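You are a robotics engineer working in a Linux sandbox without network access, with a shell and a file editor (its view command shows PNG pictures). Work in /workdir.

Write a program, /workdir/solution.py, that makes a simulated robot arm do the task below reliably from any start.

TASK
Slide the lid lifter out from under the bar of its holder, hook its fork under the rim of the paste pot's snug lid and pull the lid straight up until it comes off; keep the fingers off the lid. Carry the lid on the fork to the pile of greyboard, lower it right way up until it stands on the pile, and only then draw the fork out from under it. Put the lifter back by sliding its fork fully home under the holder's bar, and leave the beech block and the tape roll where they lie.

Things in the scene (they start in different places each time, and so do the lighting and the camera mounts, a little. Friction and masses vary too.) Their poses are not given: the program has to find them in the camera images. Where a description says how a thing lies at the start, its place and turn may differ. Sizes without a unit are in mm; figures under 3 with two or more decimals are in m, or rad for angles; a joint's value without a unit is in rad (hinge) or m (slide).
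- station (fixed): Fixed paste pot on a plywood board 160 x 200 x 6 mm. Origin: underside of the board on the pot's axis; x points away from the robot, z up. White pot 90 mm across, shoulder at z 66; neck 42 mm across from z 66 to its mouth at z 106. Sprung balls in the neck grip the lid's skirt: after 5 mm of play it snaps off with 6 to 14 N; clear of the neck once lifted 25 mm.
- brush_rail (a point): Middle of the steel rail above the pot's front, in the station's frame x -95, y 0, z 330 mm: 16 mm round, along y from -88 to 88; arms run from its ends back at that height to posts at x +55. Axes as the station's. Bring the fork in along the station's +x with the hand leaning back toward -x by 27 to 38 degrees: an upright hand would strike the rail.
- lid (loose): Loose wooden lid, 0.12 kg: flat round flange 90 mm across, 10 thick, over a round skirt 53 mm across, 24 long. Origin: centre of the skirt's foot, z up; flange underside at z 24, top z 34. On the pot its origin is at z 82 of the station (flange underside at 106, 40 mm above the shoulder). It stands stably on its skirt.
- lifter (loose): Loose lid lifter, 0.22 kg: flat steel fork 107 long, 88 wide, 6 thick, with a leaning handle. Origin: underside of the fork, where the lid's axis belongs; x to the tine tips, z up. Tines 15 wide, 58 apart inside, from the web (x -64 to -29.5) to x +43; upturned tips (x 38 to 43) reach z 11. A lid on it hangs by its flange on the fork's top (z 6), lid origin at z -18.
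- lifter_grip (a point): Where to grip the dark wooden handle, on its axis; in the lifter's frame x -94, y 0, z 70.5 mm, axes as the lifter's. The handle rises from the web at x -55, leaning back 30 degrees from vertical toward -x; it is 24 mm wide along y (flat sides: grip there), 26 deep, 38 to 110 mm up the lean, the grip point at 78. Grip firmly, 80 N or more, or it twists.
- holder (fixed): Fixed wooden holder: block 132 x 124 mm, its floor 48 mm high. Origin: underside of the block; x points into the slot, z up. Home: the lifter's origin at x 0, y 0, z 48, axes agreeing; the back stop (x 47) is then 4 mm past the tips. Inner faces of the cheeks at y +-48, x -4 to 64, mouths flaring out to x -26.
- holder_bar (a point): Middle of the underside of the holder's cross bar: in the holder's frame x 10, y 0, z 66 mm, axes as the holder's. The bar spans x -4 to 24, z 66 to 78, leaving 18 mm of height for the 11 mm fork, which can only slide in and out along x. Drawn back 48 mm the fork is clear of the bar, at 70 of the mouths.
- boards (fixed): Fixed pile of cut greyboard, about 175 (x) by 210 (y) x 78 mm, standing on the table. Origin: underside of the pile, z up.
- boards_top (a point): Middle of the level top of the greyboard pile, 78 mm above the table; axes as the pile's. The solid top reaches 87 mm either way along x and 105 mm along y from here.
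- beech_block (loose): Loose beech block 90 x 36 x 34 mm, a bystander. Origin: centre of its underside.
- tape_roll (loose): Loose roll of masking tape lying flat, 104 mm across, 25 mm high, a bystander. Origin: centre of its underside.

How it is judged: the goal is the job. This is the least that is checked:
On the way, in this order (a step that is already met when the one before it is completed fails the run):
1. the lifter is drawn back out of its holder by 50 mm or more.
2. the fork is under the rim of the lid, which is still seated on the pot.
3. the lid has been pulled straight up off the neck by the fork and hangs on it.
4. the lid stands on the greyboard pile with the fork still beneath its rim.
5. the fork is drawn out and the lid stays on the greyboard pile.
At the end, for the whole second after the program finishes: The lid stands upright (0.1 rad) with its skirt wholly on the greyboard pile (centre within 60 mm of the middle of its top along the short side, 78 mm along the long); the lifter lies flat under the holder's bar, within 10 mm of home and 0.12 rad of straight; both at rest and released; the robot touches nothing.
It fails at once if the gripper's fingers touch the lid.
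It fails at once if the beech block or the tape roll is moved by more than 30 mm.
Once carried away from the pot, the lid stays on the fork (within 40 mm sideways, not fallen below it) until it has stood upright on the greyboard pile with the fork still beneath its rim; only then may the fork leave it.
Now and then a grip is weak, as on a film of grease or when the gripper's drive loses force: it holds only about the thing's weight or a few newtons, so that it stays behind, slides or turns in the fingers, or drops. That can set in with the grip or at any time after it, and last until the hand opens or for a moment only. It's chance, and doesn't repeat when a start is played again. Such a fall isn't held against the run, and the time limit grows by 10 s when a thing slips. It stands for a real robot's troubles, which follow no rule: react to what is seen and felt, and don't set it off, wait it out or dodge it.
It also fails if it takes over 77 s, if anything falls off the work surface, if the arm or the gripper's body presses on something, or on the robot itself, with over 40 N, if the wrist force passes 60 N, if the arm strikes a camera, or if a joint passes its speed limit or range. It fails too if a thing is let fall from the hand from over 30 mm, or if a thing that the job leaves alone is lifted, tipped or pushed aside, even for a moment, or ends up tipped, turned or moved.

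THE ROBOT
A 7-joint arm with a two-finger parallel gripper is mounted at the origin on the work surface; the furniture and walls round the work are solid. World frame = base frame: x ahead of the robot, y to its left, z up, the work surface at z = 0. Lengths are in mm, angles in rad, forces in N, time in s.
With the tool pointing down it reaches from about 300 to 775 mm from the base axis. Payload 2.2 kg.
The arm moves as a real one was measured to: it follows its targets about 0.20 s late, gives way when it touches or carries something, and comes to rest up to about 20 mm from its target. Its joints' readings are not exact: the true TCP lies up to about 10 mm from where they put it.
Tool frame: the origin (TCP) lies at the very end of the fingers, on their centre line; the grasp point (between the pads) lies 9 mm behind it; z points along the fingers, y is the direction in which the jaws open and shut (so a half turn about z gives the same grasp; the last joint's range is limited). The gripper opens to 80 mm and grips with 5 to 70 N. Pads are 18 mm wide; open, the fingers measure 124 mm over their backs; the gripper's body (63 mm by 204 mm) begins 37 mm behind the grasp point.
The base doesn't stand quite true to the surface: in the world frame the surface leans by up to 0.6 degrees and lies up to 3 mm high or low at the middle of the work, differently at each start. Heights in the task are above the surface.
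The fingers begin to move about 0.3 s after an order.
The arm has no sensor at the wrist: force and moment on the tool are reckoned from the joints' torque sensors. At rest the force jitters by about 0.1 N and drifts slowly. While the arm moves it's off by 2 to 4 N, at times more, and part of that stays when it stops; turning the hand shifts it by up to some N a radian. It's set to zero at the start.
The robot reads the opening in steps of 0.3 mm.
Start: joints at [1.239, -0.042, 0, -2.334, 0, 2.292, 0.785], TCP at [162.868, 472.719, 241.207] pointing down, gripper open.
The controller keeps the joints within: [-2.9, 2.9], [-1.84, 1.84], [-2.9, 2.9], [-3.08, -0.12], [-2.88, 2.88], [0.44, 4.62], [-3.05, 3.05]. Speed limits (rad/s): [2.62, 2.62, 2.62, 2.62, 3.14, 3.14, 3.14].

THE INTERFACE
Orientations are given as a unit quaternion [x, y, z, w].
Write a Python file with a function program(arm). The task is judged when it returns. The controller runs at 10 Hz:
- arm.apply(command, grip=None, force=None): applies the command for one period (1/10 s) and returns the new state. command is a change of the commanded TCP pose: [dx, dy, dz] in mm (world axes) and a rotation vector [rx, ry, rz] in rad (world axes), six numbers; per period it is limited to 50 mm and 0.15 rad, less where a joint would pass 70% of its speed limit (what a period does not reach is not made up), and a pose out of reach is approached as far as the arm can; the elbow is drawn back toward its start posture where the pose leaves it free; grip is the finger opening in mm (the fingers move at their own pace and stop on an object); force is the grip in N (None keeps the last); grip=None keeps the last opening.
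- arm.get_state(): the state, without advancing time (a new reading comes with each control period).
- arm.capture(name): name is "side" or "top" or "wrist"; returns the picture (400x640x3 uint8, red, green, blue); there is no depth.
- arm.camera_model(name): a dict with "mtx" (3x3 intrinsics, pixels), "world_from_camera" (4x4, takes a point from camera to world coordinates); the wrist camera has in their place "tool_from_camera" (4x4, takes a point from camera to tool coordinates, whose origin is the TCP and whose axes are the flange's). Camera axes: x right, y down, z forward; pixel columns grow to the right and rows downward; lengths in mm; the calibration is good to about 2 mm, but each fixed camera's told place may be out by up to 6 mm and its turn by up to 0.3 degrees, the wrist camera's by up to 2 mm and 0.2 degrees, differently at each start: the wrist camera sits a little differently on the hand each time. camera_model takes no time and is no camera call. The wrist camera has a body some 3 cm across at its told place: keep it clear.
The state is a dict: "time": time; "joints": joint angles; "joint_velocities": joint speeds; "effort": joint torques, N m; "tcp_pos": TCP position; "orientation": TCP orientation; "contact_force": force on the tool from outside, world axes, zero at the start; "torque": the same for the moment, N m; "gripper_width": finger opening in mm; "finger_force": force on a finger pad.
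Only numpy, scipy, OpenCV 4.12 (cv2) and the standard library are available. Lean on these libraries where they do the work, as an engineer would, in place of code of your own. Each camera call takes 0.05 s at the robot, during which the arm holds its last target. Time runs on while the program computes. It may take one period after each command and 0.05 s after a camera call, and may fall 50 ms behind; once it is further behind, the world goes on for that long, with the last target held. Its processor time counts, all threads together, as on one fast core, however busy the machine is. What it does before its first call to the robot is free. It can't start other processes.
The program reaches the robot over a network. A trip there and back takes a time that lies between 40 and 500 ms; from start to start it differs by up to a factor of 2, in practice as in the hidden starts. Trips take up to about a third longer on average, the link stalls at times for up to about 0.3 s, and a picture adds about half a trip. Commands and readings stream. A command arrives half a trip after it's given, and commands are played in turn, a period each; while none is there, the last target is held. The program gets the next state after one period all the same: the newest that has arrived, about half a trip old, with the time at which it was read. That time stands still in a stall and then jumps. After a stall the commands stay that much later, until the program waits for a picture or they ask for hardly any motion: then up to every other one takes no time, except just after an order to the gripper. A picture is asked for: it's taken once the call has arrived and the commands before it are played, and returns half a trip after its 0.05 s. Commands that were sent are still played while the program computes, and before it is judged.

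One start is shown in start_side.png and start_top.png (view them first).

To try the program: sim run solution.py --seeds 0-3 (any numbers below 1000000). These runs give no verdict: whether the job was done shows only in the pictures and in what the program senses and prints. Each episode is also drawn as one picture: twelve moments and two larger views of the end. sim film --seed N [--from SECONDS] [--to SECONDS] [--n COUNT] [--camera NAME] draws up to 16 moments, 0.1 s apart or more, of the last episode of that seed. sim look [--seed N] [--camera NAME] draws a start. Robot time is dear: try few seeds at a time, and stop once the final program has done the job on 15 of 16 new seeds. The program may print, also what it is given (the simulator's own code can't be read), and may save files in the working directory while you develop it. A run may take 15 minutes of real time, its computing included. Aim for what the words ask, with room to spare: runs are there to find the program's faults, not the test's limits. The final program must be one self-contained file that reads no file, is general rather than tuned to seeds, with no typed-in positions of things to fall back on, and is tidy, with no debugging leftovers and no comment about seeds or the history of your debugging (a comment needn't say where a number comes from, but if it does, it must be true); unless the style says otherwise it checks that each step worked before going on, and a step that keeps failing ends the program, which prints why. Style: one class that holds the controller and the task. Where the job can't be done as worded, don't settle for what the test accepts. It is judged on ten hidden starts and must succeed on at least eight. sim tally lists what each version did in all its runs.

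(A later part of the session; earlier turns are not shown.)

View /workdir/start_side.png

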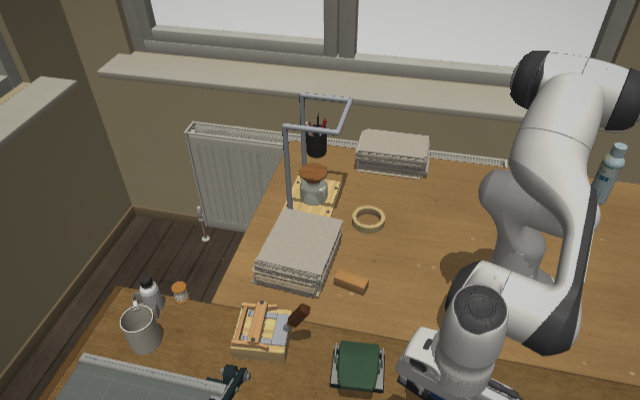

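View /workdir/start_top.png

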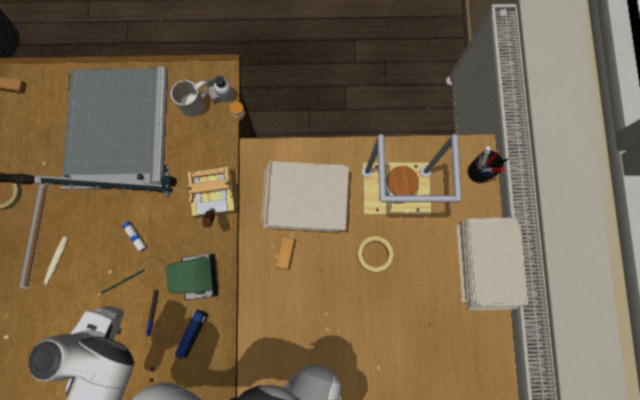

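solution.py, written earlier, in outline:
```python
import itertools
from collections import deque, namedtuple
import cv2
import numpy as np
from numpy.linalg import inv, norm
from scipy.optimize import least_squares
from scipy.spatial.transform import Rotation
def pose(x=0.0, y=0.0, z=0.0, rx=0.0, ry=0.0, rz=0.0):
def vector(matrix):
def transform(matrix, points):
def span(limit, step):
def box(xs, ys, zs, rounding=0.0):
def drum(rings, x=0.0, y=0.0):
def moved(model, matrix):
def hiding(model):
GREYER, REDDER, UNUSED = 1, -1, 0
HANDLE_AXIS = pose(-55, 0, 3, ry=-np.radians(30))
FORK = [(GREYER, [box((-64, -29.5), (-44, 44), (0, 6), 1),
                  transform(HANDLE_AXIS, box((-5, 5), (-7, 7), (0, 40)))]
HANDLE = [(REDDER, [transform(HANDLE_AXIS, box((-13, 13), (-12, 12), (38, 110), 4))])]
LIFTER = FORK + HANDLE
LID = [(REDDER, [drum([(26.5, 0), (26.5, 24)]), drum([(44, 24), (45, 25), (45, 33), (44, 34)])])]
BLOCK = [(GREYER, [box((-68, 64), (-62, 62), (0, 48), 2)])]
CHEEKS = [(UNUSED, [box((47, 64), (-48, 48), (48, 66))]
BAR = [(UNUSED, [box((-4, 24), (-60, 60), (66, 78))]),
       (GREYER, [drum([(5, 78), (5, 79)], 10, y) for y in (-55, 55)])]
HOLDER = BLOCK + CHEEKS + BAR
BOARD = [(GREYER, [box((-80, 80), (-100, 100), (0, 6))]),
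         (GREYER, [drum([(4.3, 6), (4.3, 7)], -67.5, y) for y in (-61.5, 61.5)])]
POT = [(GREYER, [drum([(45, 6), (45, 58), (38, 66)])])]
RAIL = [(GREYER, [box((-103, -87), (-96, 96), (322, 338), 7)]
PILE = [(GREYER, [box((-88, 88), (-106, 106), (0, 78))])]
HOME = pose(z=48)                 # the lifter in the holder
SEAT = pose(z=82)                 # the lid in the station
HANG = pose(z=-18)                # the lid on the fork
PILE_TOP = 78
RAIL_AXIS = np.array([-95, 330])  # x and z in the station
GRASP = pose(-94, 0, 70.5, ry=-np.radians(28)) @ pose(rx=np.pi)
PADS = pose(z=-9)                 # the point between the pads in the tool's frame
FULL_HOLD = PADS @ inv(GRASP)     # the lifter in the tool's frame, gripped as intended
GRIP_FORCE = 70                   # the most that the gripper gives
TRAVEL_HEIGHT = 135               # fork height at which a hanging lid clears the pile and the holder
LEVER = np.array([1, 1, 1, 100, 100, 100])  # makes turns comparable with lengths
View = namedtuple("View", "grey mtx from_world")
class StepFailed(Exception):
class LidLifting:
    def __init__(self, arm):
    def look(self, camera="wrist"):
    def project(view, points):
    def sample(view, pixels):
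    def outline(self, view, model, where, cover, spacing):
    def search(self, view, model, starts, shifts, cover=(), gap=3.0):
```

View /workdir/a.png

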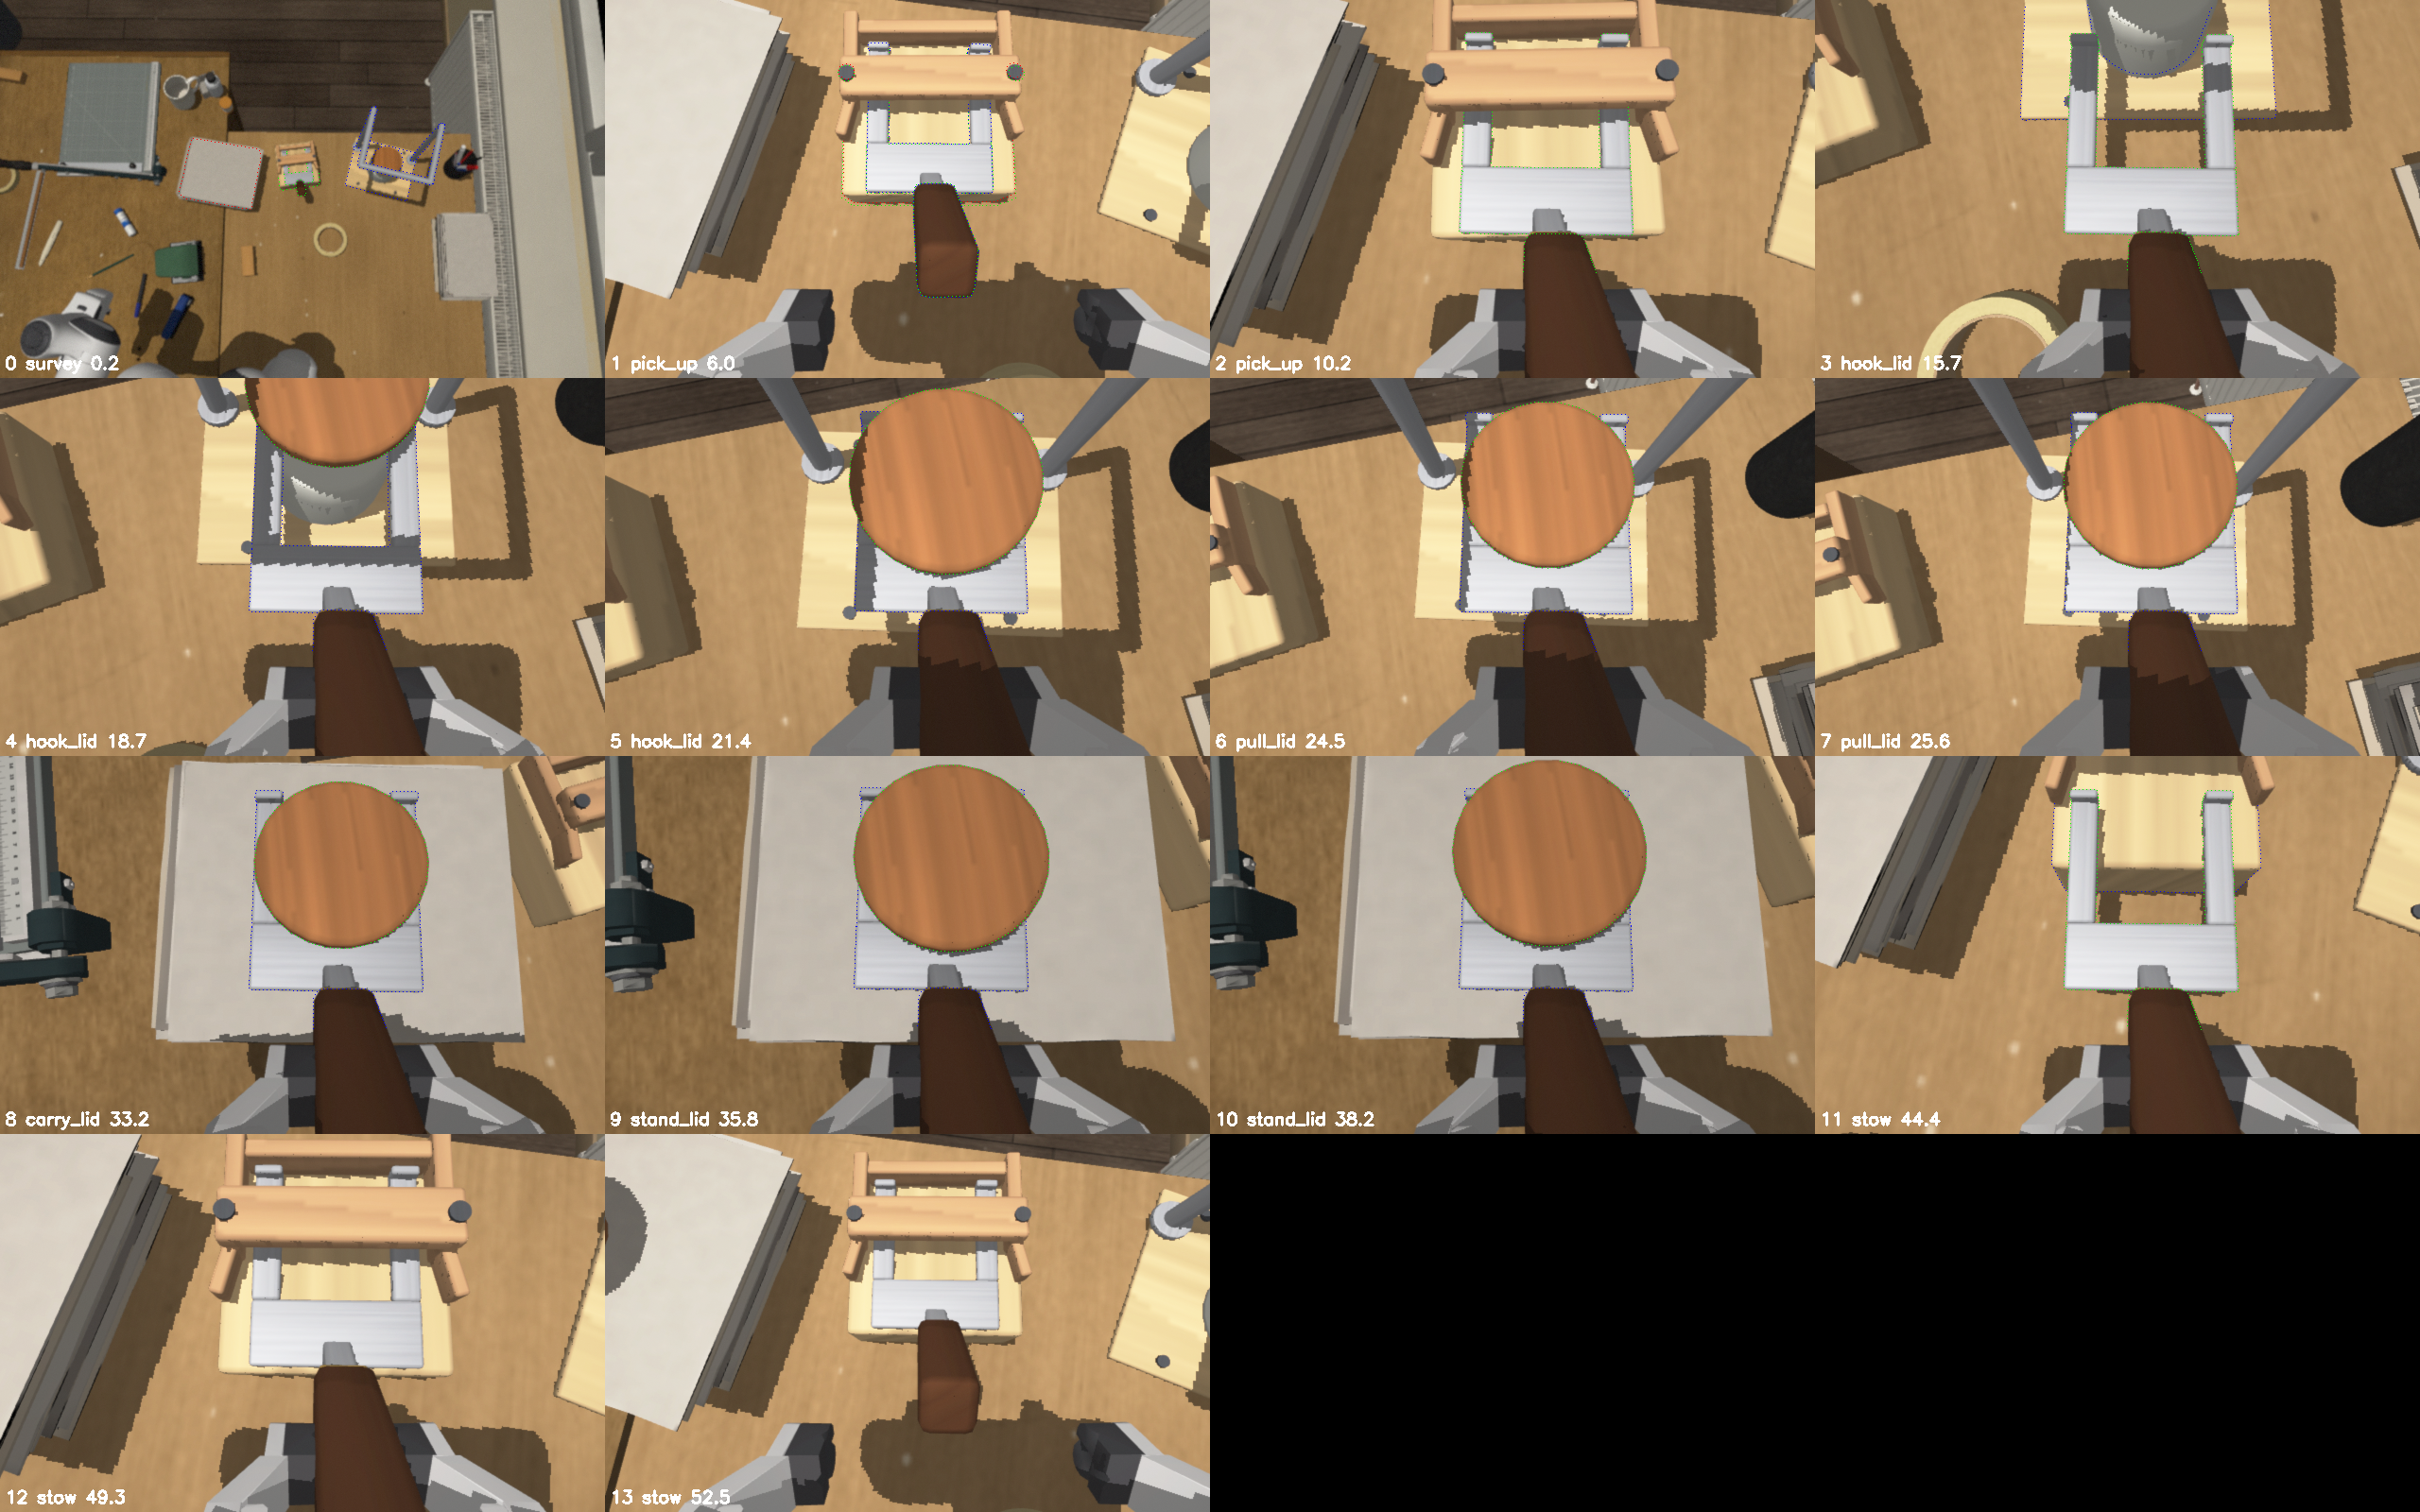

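```bash
cd /workdir; cat > trk.py <<'E'
import sys,pickle,glob,os
from solution import *
np.set_printoptions(precision=2,suppress=True,linewidth=220)
f=sys.argv[1] if sys.argv[1]!='-' else max(glob.glob('d/r*.pkl'),key=os.path.getmtime)
L=pickle.load(open(f,'rb'))['log'];t0,t1,k=float(sys.argv[2]),float(sys.argv[3]),int(sys.argv[4])
for s in [s for s in L if t0<=s['time']<=t1][::k]:
    T=pose(*s['tcp_pos'],*Rotation.from_quat(s['orientation']).as_rotvec())
    g=vector(s['target']@s['hold']);e=vector(T@s['hold'])-g
    print('%.2f %-9s'%(s['time'],s['stage']),g[:3].round(0),'e',e[:3].round(1),(e[3:]*100).round(1),'F',s['contact_force'].round(1),s['joints'],s['gripper_width'].__round__(1),round(s['finger_force']))
E
python3 trk.py - 0 60 3
```

View /workdir/pics/film_3_0.png

```text
0.88 pick_up   [178. 517. 139.] e [0. 0. 0.] [ 0. -0. -0.] F [-0.1 -0.2  0. ] [ 1.24 -0.04  0.   -2.34 -0.    2.29  0.79] 80.6 0
1.20 pick_up   [193. 493. 139.] e [-13.7  21.4  -1.5] [-1.5  2.2  4.4] F [ 0.4  0.8 -0.2] [ 1.24 -0.04 -0.   -2.34 -0.    2.29  0.79] 80.6 0
1.48 pick_up   [230. 432. 138.] e [-30.3  56.4  -7.7] [-3.8  6.6 10.5] F [-0.8  1.1 -1.6] [ 1.21 -0.08 -0.03 -2.41 -0.01  2.33  0.81] 80.6 0
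1.80 pick_up   [269. 369. 138.] e [-23.4  53.5  -5.2] [-4.2  6.6 10. ] F [ 1.5 -0.7 -0.7] [ 1.13 -0.23 -0.06 -2.59 -0.08  2.41  0.86] 80.6 0
2.08 pick_up   [308. 305. 137.] e [-29.7  55.3  -1.1] [-4.3  6.3 11.1] F [ 0.2 -0.4 -0.5] [ 1.03 -0.38 -0.09 -2.75 -0.15  2.47  0.91] 80.6 0
2.39 pick_up   [347. 242. 137.] e [-31.7  48.2   0.5] [-3.6  5.3 10.5] F [ 1.4 -0.5 -0.5] [ 0.88 -0.53 -0.13 -2.91 -0.23  2.55  0.93] 80.6 0
2.69 pick_up   [385. 178. 136.] e [-34.2  47.6   1.5] [-3.1  4.4 10.2] F [ 1.8 -2.1  0.6] [ 0.72 -0.61 -0.19 -3.01 -0.32  2.63  0.93] 80.6 0
2.98 pick_up   [424. 115. 136.] e [-35.3  47.8   2.9] [-3.4  3.5 10.7] F [ 3.4 -1.1  1. ] [ 0.58 -0.64 -0.31 -3.05 -0.46  2.72  0.94] 80.6 0
3.29 pick_up   [463.  51. 136.] e [-37.4  50.2   8.7] [-1.7  1.9  9.6] F [ 3.6 -2.8  2.8] [ 0.46 -0.61 -0.43 -3.06 -0.56  2.85  0.95] 80.6 0
3.59 pick_up   [502. -10. 135.] e [-42.   53.1   7.7] [-0.1  1.6  8. ] F [ 4.5 -2.9  1.8] [ 0.37 -0.49 -0.53 -3.03 -0.58  3.    0.93] 80.6 0
3.90 pick_up   [540. -33. 127.] e [-41.4  16.6   9.3] [0.6 0.2 2.2] F [ 4.1 -5.6  3. ] [ 0.42 -0.34 -0.71 -2.94 -0.54  3.12  0.88] 80.6 0
4.20 pick_up   [579. -33. 116.] e [-42.    4.8   5.4] [2.1 0.9 0.3] F [ 4.4 -4.2  2.9] [ 0.8  -0.22 -1.04 -2.84 -0.35  3.17  0.75] 80.6 0
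4.49 pick_up   [611. -33. 106.] e [-44.9   7.4   3.3] [1.3 1.5 0.9] F [ 5.1 -5.3  3.6] [ 1.34 -0.15 -1.51 -2.75 -0.17  3.19  0.63] 80.6 0
4.80 pick_up   [617. -33. 104.] e [-25.    4.9   2.8] [-0.   0.8  1.1] F [ 3.8 -4.9  2.1] [ 1.81 -0.15 -1.95 -2.68 -0.09  3.19  0.57] 80.6 0
5.10 pick_up   [617. -33. 104.] e [-17.    0.7   6.4] [-0.6 -0.1  0.7] F [ 3.4 -5.1  2.7] [ 1.89 -0.15 -2.02 -2.66 -0.07  3.2   0.55] 80.6 0
5.39 pick_up   [617. -33. 104.] e [-9.2 -5.7  4. ] [-2.   0.   0.4] F [ 4.2 -4.8  3.1] [ 2.08 -0.15 -2.21 -2.63 -0.07  3.19  0.55] 80.6 0
5.69 pick_up   [617. -33. 104.] e [-0.4  0.3  3.4] [-2.2 -0.4  1.4] F [ 4.  -6.1  2.3] [ 2.2  -0.16 -2.33 -2.61 -0.06  3.19  0.55] 80.6 0
6.37 pick_up   [618. -33. 102.] e [-0.3  1.8  1.7] [-0.4  0.3  0.5] F [ 5.2 -4.6  2. ] [ 2.2  -0.18 -2.33 -2.6  -0.06  3.19  0.55] 80.6 0
6.67 pick_up   [626. -31.  88.] e [-6.  -4.6 12.6] [-1.2  1.2 -0.6] F [ 4.  -3.7  3.3] [ 2.26 -0.19 -2.39 -2.6  -0.06  3.21  0.55] 80.6 0
6.97 pick_up   [634. -30.  74.] e [-7.5 -1.7 13.5] [ 0.   0.4 -0.8] F [ 3.2 -4.2  3.8] [ 2.38 -0.24 -2.5  -2.58 -0.02  3.26  0.52] 80.6 0
7.28 pick_up   [641. -29.  60.] e [-7.4  0.9 12.7] [ 0.7  0.3 -0.3] F [ 5.6 -4.5  2.8] [ 2.48 -0.29 -2.58 -2.55  0.07  3.29  0.44] 80.6 0
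7.58 pick_up   [646. -28.  51.] e [-4.8  0.6  8.8] [ 0.8  0.2 -0.1] F [ 5.9 -4.4  2.8] [ 2.54 -0.34 -2.62 -2.52  0.14  3.31  0.37] 80.6 0
7.88 pick_up   [647. -28.  50.] e [-0.7  0.9  2. ] [0.9 0.2 0. ] F [ 6.4 -3.8  2.9] [ 2.56 -0.37 -2.63 -2.5   0.21  3.32  0.31] 80.6 0
8.18 pick_up   [647. -28.  50.] e [ 0.2 -1.8  1.3] [ 0.3  0.2 -0. ] F [ 6.1 -3.8  3.1] [ 2.57 -0.38 -2.63 -2.49  0.27  3.32  0.25] 80.6 0
8.47 pick_up   [647. -28.  50.] e [-0.  -2.5  0.7] [-0.1  0.3 -0. ] F [ 5.5 -4.6  3.9] [ 2.58 -0.38 -2.63 -2.49  0.32  3.32  0.21] 80.6 0
8.78 pick_up   [647. -28.  50.] e [ 0.  -0.6  0.1] [0.  0.2 0. ] F [ 5.4 -4.7  3.7] [ 2.58 -0.38 -2.61 -2.48  0.37  3.32  0.17] 80.6 0
9.08 pick_up   [647. -28.  50.] e [0.2 0.4 0.3] [0.  0.2 0.1] F [ 4.4 -5.3  3.7] [ 2.58 -0.38 -2.61 -2.48  0.41  3.33  0.13] 80.6 0
9.38 pick_up   [647. -28.  50.] e [0.4 0.9 0.4] [-0.   0.1  0.2] F [ 4.9 -5.   3.8] [ 2.58 -0.38 -2.6  -2.48  0.44  3.33  0.11] 59.0 0
9.68 pick_up   [647. -28.  50.] e [0.5 1.5 0.3] [-0.   0.1  0.2] F [ 4.5 -5.9  3.7] [ 2.58 -0.39 -2.59 -2.47  0.47  3.33  0.08] 29.1 0
9.98 pick_up   [647. -28.  50.] e [0.5 1.3 0.3] [-0.2  0.   0.3] F [ 4.5 -6.3  4.1] [ 2.58 -0.39 -2.59 -2.47  0.49  3.33  0.06] 23.7 70
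10.53 draw_out  [645. -30.  53.] e [0.7 0.9 0.7] [-0.2 -0.3 -0.1] F [ 4.5 -6.3  4.1] [ 2.58 -0.39 -2.58 -2.47  0.51  3.33  0.04] 23.7 70
10.83 draw_out  [641. -29.  51.] e [ 4.5 -0.7  2.7] [-0.3 -2.1 -1.6] F [ 4.4 -5.2  5.1] [ 2.58 -0.39 -2.58 -2.47  0.52  3.33  0.03] 23.7 70
11.13 draw_out  [624. -31.  50.] e [21.3  1.9  3.4] [-0.6 -2.6 -1.1] F [ 5.1 -5.7  3.9] [ 2.58 -0.39 -2.58 -2.47  0.52  3.33  0.02] 23.7 70
11.43 draw_out  [605. -33.  50.] e [32.   4.4  3. ] [ 0.8 -2.2 -0.6] F [ 5.6 -4.7  5.2] [ 2.49 -0.39 -2.5  -2.49  0.52  3.33 -0.  ] 23.7 70
11.72 draw_out  [585. -36.  53.] e [33.2  4.1  0.3] [ 1.1 -1.4 -0.3] F [ 7.6 -4.7  5.7] [ 2.39 -0.37 -2.42 -2.55  0.52  3.34 -0.02] 23.7 70
12.02 draw_out  [567. -39.  66.] e [ 27.    5.4 -12.2] [ 1.5 -0.3 -0.5] F [ 5.7 -6.8  1.6] [ 2.26 -0.34 -2.3  -2.62  0.52  3.35 -0.02] 23.7 70
12.30 hook_lid  [560. -40.  72.] e [  9.1   4.6 -12.2] [ 1.7  0.4 -0.6] F [ 3.1 -3.4  0.4] [ 2.08 -0.3  -2.13 -2.69  0.52  3.35 -0.02] 23.7 70
12.60 hook_lid  [548. -40.  90.] e [ 11.    0.8 -24.1] [ 0.3  0.1 -0.1] F [ 5.7 -4.1  0.1] [ 1.99 -0.27 -2.05 -2.73  0.51  3.35 -0.02] 23.7 70
12.93 hook_lid  [523. -50. 128.] e [ 33.6  18.  -31.9] [ 1.2 -2.8  3.5] F [ 5.3 -5.7  1. ] [ 1.6  -0.22 -1.65 -2.76  0.51  3.28 -0.02] 23.7 70
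13.23 hook_lid  [ 518. -108.  135.] e [ 23.3  53.8 -22.8] [-0.9 -1.7 10.7] F [ 4.5 -4.1  1.1] [ 1.05 -0.17 -1.14 -2.8   0.51  3.22 -0.  ] 23.7 70
13.53 hook_lid  [ 518. -177.  135.] e [  7.1  56.1 -29.7] [-2.2  0.9 10.9] F [ 4.1 -4.1 -0.1] [ 0.88 -0.14 -1.09 -2.8   0.51  3.19 -0.  ] 23.7 70
13.83 hook_lid  [ 519. -243.  134.] e [  0.   58.8 -22.4] [-1.3  1.2 10. ] F [ 3.8 -6.9  0.3] [ 0.75 -0.13 -1.07 -2.76  0.51  3.16  0.01] 23.7 70
14.12 hook_lid  [ 527. -269.  115.] e [-11.7  25.5   3.7] [0.9 0.8 3.2] F [ 4.3 -8.2  1. ] [ 0.79 -0.1  -1.21 -2.69  0.59  3.1  -0.03] 23.7 70
14.43 hook_lid  [ 539. -269.   90.] e [-14.6  12.4  23.3] [-0.1  1.9  2.4] F [ 4.7 -8.8  0.7] [ 1.29 -0.09 -1.73 -2.65  0.53  3.1   0.01] 23.7 70
14.72 hook_lid  [ 541. -269.   85.] e [-6.  11.6 15.7] [-0.9  1.9  2.1] F [ 4.5 -7.3 -0.6] [ 1.65 -0.14 -2.11 -2.64  0.3   3.15  0.2 ] 23.7 70
15.03 hook_lid  [ 541. -269.   85.] e [-5.5  6.3  8. ] [0.5 1.2 0.7] F [ 5.  -6.9  0.4] [ 1.69 -0.18 -2.18 -2.63  0.24  3.18  0.24] 23.7 70
15.33 hook_lid  [ 541. -269.   85.] e [-3.7 -1.8  3.1] [ 0.4  0.4 -0.1] F [ 4.4 -8.4  1.2] [ 1.75 -0.21 -2.26 -2.62  0.21  3.2   0.26] 23.7 70
15.93 hook_lid  [ 542. -269.   85.] e [ 1.8  2.  -1.2] [0.9 0.1 0.3] F [ 5.5 -7.3 -0.3] [ 1.82 -0.23 -2.31 -2.61  0.21  3.21  0.26] 23.7 70
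16.20 hook_lid  [ 553. -272.   86.] e [-8.8  3.2 -0.9] [ 0.6  0.4 -0.4] F [ 5.3 -7.4 -0.1] [ 1.82 -0.23 -2.32 -2.61  0.21  3.22  0.26] 23.7 70
16.52 hook_lid  [ 571. -277.   87.] e [-13.6   1.3   1.6] [-0.6 -0.  -0.7] F [ 5.4 -7.7 -0.3] [ 1.9  -0.24 -2.39 -2.57  0.21  3.22  0.26] 23.7 70
16.82 hook_lid  [ 586. -282.   88.] e [-10.    2.4   2. ] [-0.8 -0.8 -0.5] F [ 5.1 -7.2 -0.4] [ 1.98 -0.27 -2.47 -2.52  0.19  3.22  0.28] 23.7 70
17.10 hook_lid  [ 588. -283.   89.] e [0.2 0.2 0.6] [-0.5 -1.4 -0.3] F [ 5.3 -7.5  1.8] [ 2.03 -0.3  -2.52 -2.48  0.17  3.21  0.29] 23.7 70
17.42 hook_lid  [ 588. -283.   89.] e [ 3.1 -1.5 -1.1] [-0.1 -0.9 -0.2] F [ 4.5 -8.6  0.7] [ 2.04 -0.31 -2.53 -2.47  0.14  3.2   0.32] 23.7 70
17.72 hook_lid  [ 588. -283.   89.] e [ 3.8 -0.1 -1.4] [ 0.1 -0.6 -0.1] F [ 3.5 -8.6 -0.5] [ 2.04 -0.31 -2.53 -2.46  0.11  3.19  0.34] 23.7 70
18.02 hook_lid  [ 588. -283.   89.] e [ 4.2  0.9 -1.3] [ 0.2 -0.4 -0.1] F [ 4.2 -7.9 -0. ] [ 2.04 -0.31 -2.53 -2.46  0.08  3.19  0.37] 23.7 70
18.30 hook_lid  [ 588. -283.   89.] e [ 2.1 -2.7 -1.3] [ 0.  -0.2 -0.2] F [ 5.1 -8.3 -0.3] [ 2.02 -0.31 -2.53 -2.46  0.06  3.19  0.38] 23.7 70
18.88 hook_lid  [ 589. -283.   88.] e [ 2.1 -1.5  0.2] [ 0.3 -0.4 -0.2] F [ 4.4 -8.6 -0.1] [ 2.   -0.31 -2.52 -2.47  0.03  3.19  0.41] 23.7 70
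19.18 hook_lid  [ 598. -285.   88.] e [-6.6  2.   0. ] [ 0.3 -0.3 -0.4] F [ 4.7 -8.1 -0.2] [ 2.   -0.31 -2.52 -2.47  0.01  3.19  0.42] 23.7 70
19.45 hook_lid  [ 612. -289.   88.] e [-17.9   4.7   1.2] [-0.   0.1 -0.7] F [ 4.6 -7.7 -0.4] [ 2.01 -0.31 -2.53 -2.45 -0.02  3.17  0.44] 23.7 70
19.75 hook_lid  [ 627. -293.   88.] e [-19.3   4.9   2.8] [-0.2  0.1 -0.7] F [ 4.8 -6.3  1.8] [ 2.05 -0.33 -2.56 -2.41 -0.06  3.15  0.48] 23.7 70
20.08 hook_lid  [ 639. -296.   89.] e [-15.7   4.4   1.1] [-0.1  0.1 -0.5] F [ 4.8 -4.9  1. ] [ 2.09 -0.37 -2.6  -2.35 -0.12  3.13  0.52] 23.7 70
20.38 hook_lid  [ 641. -296.   89.] e [-7.8  2.6 -0.5] [ 0.1 -0.  -0.1] F [ 4.5 -8.6  0.5] [ 2.1  -0.4  -2.61 -2.32 -0.16  3.12  0.55] 23.7 70
20.67 hook_lid  [ 641. -296.   89.] e [-4.7  2.5 -1.3] [ 0.1  0.  -0.1] F [ 6.1 -8.1 -0.1] [ 2.1  -0.41 -2.61 -2.3  -0.2   3.12  0.59] 23.7 70
20.97 hook_lid  [ 641. -296.   89.] e [-2.2  2.  -0.9] [-0.1  0.2 -0.1] F [ 5.2 -7.5  0.3] [ 2.1  -0.41 -2.61 -2.29 -0.24  3.11  0.62] 23.7 70
21.52 pull_lid  [ 642. -296.   89.] e [-0.9 -2.1 -1.6] [-0.5  0.4 -0.3] F [ 4.8 -5.7  0.9] [ 2.08 -0.42 -2.61 -2.28 -0.31  3.1   0.67] 23.7 70
21.82 pull_lid  [ 641. -296.   93.] e [-0.2 -1.1 -5.5] [-0.3  0.1 -0.2] F [ 5.6 -5.4  0.8] [ 2.08 -0.42 -2.6  -2.28 -0.32  3.1   0.69] 23.7 70
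22.12 pull_lid  [ 641. -296.  103.] e [  1.5   1.  -11.9] [ 0.5 -0.1  0. ] F [ 4.1 -6.1  0.3] [ 2.04 -0.42 -2.56 -2.27 -0.35  3.07  0.71] 23.7 70
22.43 pull_lid  [ 640. -296.  109.] e [  2.1   0.5 -12.7] [1.  0.  0.1] F [ 4.4 -5.4  0.4] [ 1.99 -0.42 -2.52 -2.26 -0.38  3.05  0.73] 23.7 70
22.72 pull_lid  [ 640. -296.  115.] e [  2.4   0.7 -15. ] [ 1.  -0.1  0.2] F [ 4.7 -6.9 -1.2] [ 1.96 -0.42 -2.49 -2.26 -0.4   3.04  0.75] 23.7 70
23.02 pull_lid  [ 640. -296.  120.] e [  2.2   0.9 -15.3] [ 1.  -0.1  0.3] F [ 5.7 -7.8 -1.1] [ 1.92 -0.42 -2.45 -2.26 -0.45  3.02  0.78] 23.7 70
23.32 pull_lid  [ 640. -296.  126.] e [ -0.6   1.5 -18.6] [0.9 0.8 0.3] F [ 5.4 -7.  -3.2] [ 1.87 -0.42 -2.41 -2.26 -0.49  3.    0.81] 23.7 70
23.62 pull_lid  [ 640. -296.  129.] e [ -2.7   1.8 -18.7] [0.7 1.4 0.4] F [ 6.8 -8.6 -6.3] [ 1.83 -0.42 -2.37 -2.26 -0.53  2.98  0.84] 23.7 70
23.93 pull_lid  [ 640. -296.  130.] e [ -3.8   1.8 -15.3] [0.2 1.5 0.4] F [ 5.7 -7.8 -4.9] [ 1.8  -0.42 -2.34 -2.26 -0.57  2.97  0.87] 23.7 70
24.67 pull_lid  [ 640. -296.  129.] e [-2.6 -1.4 -5.5] [-1.3  0.2 -0. ] F [ 4.3 -6.3 -0.7] [ 1.75 -0.42 -2.3  -2.26 -0.65  2.96  0.93] 23.7 70
24.96 pull_lid  [ 640. -296.  132.] e [-2.4 -0.2 -4.9] [-0.7  0.7 -0. ] F [ 3.8 -6.9 -1.4] [ 1.72 -0.43 -2.26 -2.25 -0.65  2.94  0.93] 23.7 70
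25.27 pull_lid  [ 640. -296.  134.] e [-1.2 -0.4 -0.9] [-0.5  0.5 -0.1] F [ 4.4 -7.6 -2.1] [ 1.69 -0.43 -2.22 -2.25 -0.67  2.93  0.95] 23.7 70
25.78 carry_lid [ 640. -296.  134.] e [-0.1 -0.5 -0.5] [-0.1  0.5 -0.1] F [ 4.5 -7.3 -0.2] [ 1.66 -0.45 -2.2  -2.24 -0.71  2.92  0.98] 23.7 70
26.15 carry_lid [ 639. -296.  134.] e [ 1.6 -1.1  0.1] [ 0.2  4.  -0.1] F [ 4.6 -7.6  0.1] [ 1.66 -0.46 -2.2  -2.24 -0.72  2.92  0.98] 23.7 70
26.43 carry_lid [ 636. -295.  133.] e [ 4.1 -2.8  0.9] [ 0.   9.1 -0.3] F [ 4.  -8.5 -0.3] [ 1.66 -0.46 -2.2  -2.24 -0.76  2.92  1.02] 23.7 70
26.74 carry_lid [ 633. -294.  132.] e [ 5.8 -7.8  1.5] [ 0.5  8.7 -0.6] F [ 4.6 -8.6 -0.6] [ 1.67 -0.46 -2.26 -2.26 -0.85  3.03  1.08] 23.7 70
26.92 carry_lid [ 620. -292.  131.] e [18.5 -9.7 -2.2] [ 1.4  6.7 -0.5] F [ 4.  -8.4  0.4] [ 1.73 -0.46 -2.34 -2.28 -0.9   3.12  1.13] 23.7 70
27.35 carry_lid [ 601. -288.  130.] e [32.5 -3.  -8.8] [ 2.7 -0.1 -0.6] F [ 5.8 -8.1 -0.6] [ 1.96 -0.41 -2.61 -2.33 -0.88  3.32  1.16] 23.7 70
27.64 carry_lid [ 580. -283.  130.] e [35.8 -1.4 -2.5] [ 1.9 -2.5 -1.1] F [ 3.7 -6.5 -1.1] [ 1.93 -0.35 -2.58 -2.43 -0.72  3.37  1.02] 23.7 70
27.93 carry_lid [ 550. -276.  131.] e [42.5 -2.8  7.3] [  0.4 -11.4  -0.5] F [ 2.6 -7.2  0. ] [ 1.73 -0.3  -2.39 -2.53 -0.63  3.37  0.91] 23.7 70
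28.24 carry_lid [ 529. -272.  132.] e [28.1 -0.4 12.8] [ -1.  -11.6   1.1] F [ 4.4 -6.3 -1.5] [ 1.27 -0.28 -1.96 -2.6  -0.69  3.25  0.91] 23.7 70
28.42 carry_lid [ 524. -269.  133.] e [10.2 -7.8 10.4] [-2.5 -5.9 -0.1] F [ 4.8 -7.2 -0.2] [ 1.01 -0.28 -1.72 -2.63 -0.71  3.14  0.91] 23.7 70
28.84 carry_lid [ 515. -222.  135.] e [  2.3 -50.6   0.4] [-2.1 -0.4 -0.9] F [ 5.  -5.8 -1.8] [ 0.87 -0.28 -1.57 -2.65 -0.63  3.08  0.85] 23.7 70
29.12 carry_lid [ 515. -149.  135.] e [ -3.1 -91.7   1.3] [-1.6  1.3  0.5] F [ 4.2 -8.7  0.8] [ 0.69 -0.27 -1.34 -2.71 -0.59  3.06  0.85] 23.7 70
29.45 carry_lid [515. -75. 135.] e [ -4.7 -86.9  -2. ] [-1.5  3.6  0.9] F [ 5.4 -7.8 -1.5] [ 0.38 -0.23 -0.86 -2.8  -0.61  3.07  1.05] 23.7 70
29.74 carry_lid [515.  -1. 135.] e [ -4.9 -90.3  -7.2] [-2.2  3.7  0.3] F [ 5.9 -6.  -0.8] [ 0.12 -0.21 -0.45 -2.84 -0.74  3.09  1.34] 23.7 70
30.05 carry_lid [515.  73. 135.] e [ -5.  -89.2  -8.4] [-1.5  2.  -0.5] F [ 6.  -9.2 -1.2] [-0.06 -0.21 -0.08 -2.85 -0.88  3.09  1.69] 23.7 70
30.34 carry_lid [515. 147. 135.] e [ -8.2 -90.1  -8.5] [ 0.9  0.6 -0.6] F [ 6. -7. -2.] [-0.11 -0.21  0.16 -2.83 -0.93  3.07  1.93] 23.7 70
30.63 carry_lid [522. 209. 134.] e [-13.2 -89.6  -0.9] [ 0.4 -1.  -0.7] F [ 4.3 -7.1 -0.7] [-0.09 -0.19  0.33 -2.78 -0.93  2.99  2.09] 23.7 70
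30.94 carry_lid [559. 216. 127.] e [-44.9 -26.2  12.6] [-0.3 -2.2  0.2] F [ 2.7 -6.2 -0.1] [-0.02 -0.13  0.44 -2.66 -0.93  2.87  2.24] 23.7 70
31.23 carry_lid [597. 212. 120.] e [-54.4   1.2  18.1] [ 0.1 -1.7 -0.2] F [ 4.8 -6.8 -1.9] [ 0.01 -0.02  0.44 -2.54 -0.96  2.82  2.27] 23.7 70
31.52 carry_lid [603. 211. 118.] e [-18.7  -4.6   7.1] [ 1.5 -0.4 -2.6] F [ 4.7 -6.7 -0.6] [ 0.03  0.11  0.37 -2.42 -0.99  2.81  2.26] 23.7 70
31.82 carry_lid [603. 211. 118.] e [ 0.3 -1.8 -5.8] [ 1.8  1.  -2.7] F [ 5.  -7.5  0.1] [ 0.07  0.18  0.31 -2.36 -0.99  2.81  2.25] 23.7 70
32.15 carry_lid [603. 211. 118.] e [ 2.2  4.5 -7.8] [ 0.7  0.8 -0.8] F [ 5.3 -7.6 -0.2] [ 0.13  0.19  0.26 -2.34 -0.99  2.81  2.24] 23.7 70
32.42 carry_lid [603. 211. 118.] e [ 4.5  5.3 -6.4] [-0.6  0.3  0.9] F [ 5.  -6.2 -0.7] [ 0.17  0.19  0.22 -2.34 -0.99  2.81  2.22] 23.7 70
32.74 carry_lid [603. 211. 118.] e [ 6.8  2.3 -4.1] [-1.5 -0.2  1.3] F [ 4.5 -6.6  0.3] [ 0.21  0.19  0.18 -2.34 -0.99  2.81  2.2 ] 23.7 70
33.43 stand_lid [603. 211. 118.] e [ 4.2 -0.5  4.9] [-1.3 -0.7  0.2] F [ 5.4 -6.4  0.6] [ 0.26  0.16  0.13 -2.36 -0.95  2.81  2.19] 23.7 70
33.75 stand_lid [603. 211. 111.] e [ 0.7 -2.9  8.3] [-1.8 -0.   0.2] F [ 5.2 -6.  -1.1] [ 0.28  0.16  0.11 -2.36 -0.95  2.81  2.19] 23.7 70
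34.04 stand_lid [603. 211.  99.] e [-2.5 -3.6 15.3] [-1.5  0.3  0.7] F [ 5.  -7.5 -0.1] [ 0.31  0.16  0.08 -2.38 -0.97  2.83  2.2 ] 23.7 70
34.34 stand_lid [603. 211.  89.] e [-4.6 -3.  14.6] [-0.8  0.3  0.6] F [ 6.3 -7.5  0.5] [ 0.34  0.18  0.04 -2.38 -1.02  2.86  2.26] 23.7 70
34.65 stand_lid [603. 211.  87.] e [-5.4 -2.6  9.1] [-0.2  0.2  0.3] F [ 5.5 -7.   2.6] [ 0.36  0.2   0.01 -2.37 -1.06  2.87  2.3 ] 23.7 70
34.95 stand_lid [603. 211.  87.] e [-3.1 -2.2  7.9] [-0.2  0.1  0. ] F [ 5.7 -7.4  1.9] [ 0.38  0.21 -0.01 -2.37 -1.06  2.87  2.3 ] 23.7 70
35.25 stand_lid [603. 211.  87.] e [-0.4 -0.9  3.8] [-0.2  0.1 -0. ] F [ 4.8 -7.4  1. ] [ 0.4   0.22 -0.03 -2.35 -1.06  2.88  2.31] 23.7 70
35.88 stand_lid [604. 211.  88.] e [2.9 1.5 0.8] [ 0.1 -0.5  0. ] F [ 3.4 -8.9  2.2] [ 0.45  0.24 -0.08 -2.34 -1.07  2.89  2.33] 23.7 70
36.21 stand_lid [604. 210.  90.] e [ 3.   1.9 -0.6] [-0.  -0.9  0.2] F [ 4.  -8.5  2.2] [ 0.45  0.24 -0.08 -2.34 -1.07  2.9   2.33] 23.7 70
36.50 stand_lid [604. 210.  91.] e [ 3.1  2.1 -1.8] [ 0.  -1.3  0. ] F [ 3.7 -7.6  1. ] [ 0.46  0.24 -0.09 -2.34 -1.07  2.9   2.33] 23.7 70
36.81 stand_lid [604. 210.  91.] e [ 3.2  2.  -1.7] [ 0.3 -1.1 -0.7] F [ 3.4 -7.6  1.5] [ 0.47  0.24 -0.1  -2.34 -1.05  2.9   2.32] 23.7 70
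37.10 stand_lid [604. 210.  91.] e [ 3.2  1.9 -1.9] [ 0.4 -0.7 -0.5] F [ 3.7 -7.6  2.2] [ 0.48  0.24 -0.11 -2.34 -1.04  2.9   2.31] 23.7 70
37.39 stand_lid [604. 210.  91.] e [ 3.5  1.9 -2.1] [ 0.4 -0.3 -0.2] F [ 3.9 -8.6  3.1] [ 0.48  0.24 -0.12 -2.34 -1.02  2.9   2.29] 23.7 70
37.72 stand_lid [604. 210.  91.] e [ 2.7  1.2 -1.8] [ 0.3 -0.3 -0.1] F [ 4.4 -8.9  2.7] [ 0.5   0.24 -0.13 -2.35 -1.02  2.91  2.28] 23.7 70
38.27 stand_lid [604. 210.  91.] e [-0.9 -0.5 -1.4] [ 0.1 -0.1 -0.2] F [ 5.7 -8.9  1.4] [ 0.51  0.23 -0.14 -2.36 -1.01  2.91  2.28] 23.7 70
38.57 stand_lid [597. 211.  91.] e [ 5.2 -1.5 -1.5] [ 0.   0.  -0.3] F [ 6.1 -8.7  1.6] [ 0.51  0.23 -0.15 -2.36 -1.01  2.91  2.28] 23.7 70
38.81 stand_lid [580. 214.  91.] e [17.2 -2.4 -1.6] [-0.2  0.4 -0.2] F [ 6.2 -8.6  0.8] [ 0.53  0.22 -0.15 -2.37 -1.01  2.91  2.28] 23.7 70
39.17 stand_lid [563. 217.  91.] e [17.1 -0.2 -1.3] [-0.2  1.2  0.7] F [ 5.  -4.4  1.3] [ 0.55  0.19 -0.16 -2.41 -1.02  2.9   2.3 ] 23.7 70
39.48 stand_lid [544. 220.  91.] e [19.5 -0.9 -1.8] [0.  1.1 0.8] F [ 4.9 -6.7  0.6] [ 0.56  0.16 -0.16 -2.45 -1.07  2.91  2.35] 23.7 70
39.77 stand_lid [518. 224.  91.] e [25.1 -2.6 -2.3] [0.7 0.9 0.8] F [ 4.9 -6.7  2. ] [ 0.58  0.12 -0.16 -2.5  -1.14  2.91  2.43] 23.7 70
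40.07 stand_lid [501. 227.  91.] e [17.8 -1.4 -2.6] [1.4 1.1 0.7] F [ 4.6 -6.7 -1.6] [ 0.59  0.08 -0.15 -2.55 -1.18  2.9   2.5 ] 23.7 70
40.37 stow      [500. 227. 101.] e [ -0.4   0.6 -10.1] [1.1 0.9 0.4] F [ 4.6 -6.4  0.5] [ 0.6   0.04 -0.12 -2.59 -1.19  2.87  2.54] 23.7 70
40.67 stow      [502. 200. 133.] e [ -2.5  26.5 -30.6] [ 1.  -0.5 -3.5] F [ 4.8 -5.5  1.4] [ 0.6   0.01 -0.11 -2.6  -1.17  2.85  2.52] 23.7 70
40.96 stow      [506. 131. 135.] e [-0.6 77.6 -3.6] [-0.3 -1.5 -9. ] F [ 3.9 -4.8  1.2] [ 0.57 -0.09 -0.12 -2.65 -1.07  2.83  2.35] 23.7 70
41.27 stow      [510.  58. 135.] e [ 0.7 66.1  2.5] [ -1.4   0.  -11.5] F [ 5.  -5.1  1.5] [ 0.44 -0.19 -0.24 -2.76 -1.07  2.94  2.06] 23.7 70
41.58 stow      [515. -11. 134.] e [-4.8 56.8  1.5] [ -1.7   1.3 -10.8] F [ 4.4 -4.7  0.4] [ 0.4  -0.24 -0.48 -2.84 -1.    3.06  1.65] 23.7 70
41.85 stow      [530. -38. 118.] e [-19.6  13.7  19.8] [-2.   1.3 -5.7] F [ 4.9 -6.5  0. ] [ 0.54 -0.31 -0.85 -2.87 -0.84  3.08  1.18] 23.7 70
42.17 stow      [552. -38.  91.] e [-39.6  -4.3  32. ] [3.4 0.9 1.3] F [ 5.  -6.  -0.1] [ 0.82 -0.34 -1.22 -2.86 -0.68  3.13  0.86] 23.7 70
42.48 stow      [571. -38.  69.] e [-38.8   7.8  25.6] [6.9 1.3 3.5] F [ 5.1 -5.6  2.2] [ 1.32 -0.29 -1.66 -2.81 -0.5   3.23  0.72] 23.7 70
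42.77 stow      [575. -38.  65.] e [-17.3  11.2   8.2] [4.6 1.4 2.7] F [ 6.  -4.3  0.4] [ 1.83 -0.26 -2.08 -2.75 -0.29  3.3   0.6 ] 23.7 70
43.06 stow      [575. -38.  65.] e [-2.7  7.3  7.4] [0.8 0.4 1.6] F [ 3.7 -4.7  1.3] [ 2.05 -0.24 -2.23 -2.73 -0.1   3.33  0.48] 23.7 70
43.38 stow      [575. -38.  65.] e [ 1.1 -2.7  7.8] [-1.9 -0.2  0.2] F [ 4.2 -3.  -0.2] [ 2.13 -0.23 -2.28 -2.72  0.06  3.34  0.36] 23.7 70
43.67 stow      [575. -38.  65.] e [-0.6 -8.6  5.1] [-3.   0.  -0.3] F [ 3.4 -4.   1.1] [ 2.15 -0.23 -2.28 -2.72  0.16  3.35  0.27] 23.7 70
43.88 stow      [575. -38.  65.] e [-1.8 -5.5  1.6] [-2.5  0.2 -0.1] F [ 4.2 -4.6  0.2] [ 2.15 -0.25 -2.26 -2.72  0.21  3.36  0.23] 23.7 70
44.59 stow      [575. -38.  65.] e [ 0.5  4.3 -1.6] [ 0.7 -0.1  0.2] F [ 3.7 -5.5  0.1] [ 2.1  -0.3  -2.19 -2.7   0.32  3.37  0.13] 23.7 70
44.89 stow      [580. -37.  61.] e [-4.5 -1.   2.3] [-0. -0.  0.] F [ 4.2 -5.4  0.3] [ 2.1  -0.3  -2.19 -2.7   0.35  3.37  0.1 ] 23.7 70
45.18 stow      [588. -36.  56.] e [-6.1 -1.8  6.1] [ 0.2 -0.2  0.1] F [ 4.6 -6.  -0.1] [ 2.12 -0.32 -2.2  -2.68  0.4   3.37  0.05] 23.7 70
45.47 stow      [589. -36.  55.] e [-1.3  1.7  2.9] [ 0.7 -0.5  0.3] F [ 3.8 -6.   0.3] [ 2.16 -0.35 -2.22 -2.65  0.45  3.38  0.01] 23.7 70
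45.79 stow      [589. -36.  55.] e [-0.2  0.9  0.3] [ 0.8 -0.4  0.3] F [ 3.5 -5.3  1. ] [ 2.17 -0.36 -2.23 -2.64  0.49  3.39 -0.03] 23.7 70
46.09 stow      [592. -36.  55.] e [-2.  -0.9 -0. ] [ 0.4 -0.3  0.3] F [ 3.8 -4.5  1.1] [ 2.17 -0.36 -2.23 -2.64  0.51  3.39 -0.06] 23.7 70
46.39 stow      [604. -34.  55.] e [-9.9 -2.   0.7] [ 0.1 -0.6  0.2] F [ 2.8 -5.6  0.7] [ 2.2  -0.37 -2.24 -2.62  0.55  3.39 -0.08] 23.7 70
46.69 stow      [618. -32.  55.] e [-10.8  -3.5   1.7] [-0.7 -1.4 -0.2] F [ 4.4 -5.8  0.7] [ 2.28 -0.38 -2.3  -2.58  0.59  3.39 -0.11] 23.7 70
46.98 stow      [632. -30.  55.] e [-11.3  -3.9   0.6] [-1.  -1.4 -0.4] F [ 4.1 -4.1  0.3] [ 2.37 -0.39 -2.37 -2.54  0.62  3.37 -0.12] 23.7 70
47.29 stow      [645. -28.  55.] e [-9.4 -2.8 -0.4] [-1.1 -0.8  0.2] F [ 3.  -3.9  1.8] [ 2.47 -0.39 -2.47 -2.48  0.63  3.33 -0.12] 23.7 70
47.57 stow      [651. -27.  54.] e [-3.7 -1.7  0.6] [-1.5 -0.6  1.1] F [ 4.4 -4.6  0.4] [ 2.55 -0.4  -2.54 -2.44  0.63  3.31 -0.12] 23.7 70
47.88 stow      [651. -27.  53.] e [-2.9 -1.8 -0.1] [-1.  -0.3  0.1] F [-8.7 -5.5 10.2] [ 2.57 -0.4  -2.56 -2.44  0.63  3.3  -0.1 ] 23.7 70
48.17 stow      [651. -27.  53.] e [-3.  -1.6 -0.3] [-1.  -0.2  0.1] F [-9.  -6.1 10. ] [ 2.57 -0.39 -2.57 -2.44  0.6   3.3  -0.07] 23.7 70
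48.47 stow      [651. -27.  53.] e [-3.  -1.5 -0.3] [-0.9 -0.1  0.1] F [-10.   -6.3  10.6] [ 2.57 -0.39 -2.57 -2.45  0.57  3.3  -0.05] 23.7 70
48.77 stow      [651. -27.  53.] e [-3.  -1.4 -0.3] [-0.8 -0.   0.1] F [-11.   -6.4  11. ] [ 2.57 -0.39 -2.58 -2.45  0.54  3.3  -0.02] 23.7 70
49.09 stow      [651. -27.  53.] e [-3.1 -1.3 -0.5] [-0.8  0.1  0.2] F [-12.2  -6.5  11.6] [ 2.57 -0.39 -2.58 -2.45  0.52  3.3  -0.  ] 23.7 70
49.62 stow      [651. -27.  53.] e [-3.2 -1.2 -0.5] [-0.7  0.2  0.2] F [-12.8  -6.4  11.8] [ 2.57 -0.39 -2.58 -2.45  0.49  3.3   0.02] 23.7 70
49.95 stow      [651. -27.  53.] e [6.4 0.3 4.9] [-0.1 -1.   0.1] F [ 4.5 -6.5  4.4] [ 2.57 -0.4  -2.59 -2.44  0.47  3.29  0.04] 39.3 0
50.25 stow      [651. -27.  53.] e [9.8 0.8 7. ] [ 0.1 -1.5 -0.1] F [ 3.5 -5.7  5.5] [ 2.57 -0.4  -2.59 -2.43  0.46  3.29  0.06] 69.2 0
50.53 stow      [649. -28.  57.] e [12.1  1.3  3.6] [ 0.2 -1.5 -0.1] F [ 2.  -5.1  7.2] [ 2.57 -0.4  -2.59 -2.43  0.45  3.29  0.07] 80.1 0
50.73 stow      [638. -29.  77.] e [ 22.9   2.9 -16.8] [ 0.3 -1.5 -0.2] F [ 4.6 -5.   6.3] [ 2.57 -0.4  -2.59 -2.43  0.44  3.29  0.07] 80.1 0
51.13 stow      [625. -31. 100.] e [ 23.    3.6 -30.5] [ 2.  -0.7 -0.1] F [ 3.4 -5.9  2. ] [ 2.46 -0.36 -2.5  -2.47  0.43  3.26  0.08] 80.1 0
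51.45 stow      [621. -32. 109.] e [ 13.4   3.3 -15. ] [ 2.2 -0.8  0.1] F [ 4.4 -4.   2.4] [ 2.3  -0.27 -2.35 -2.53  0.41  3.22  0.11] 80.1 0
51.75 stow      [621. -32. 109.] e [ 2.5  1.3 -6.9] [ 0.5 -0.2  0.4] F [ 5.5 -6.1  2.5] [ 2.22 -0.22 -2.28 -2.57  0.35  3.21  0.16] 80.1 0
52.05 stow      [621. -32. 109.] e [-1.3  2.2 -6.6] [0.1 0.2 0.5] F [ 4.4 -6.4  1. ] [ 2.2  -0.21 -2.26 -2.58  0.29  3.21  0.21] 80.1 0
```

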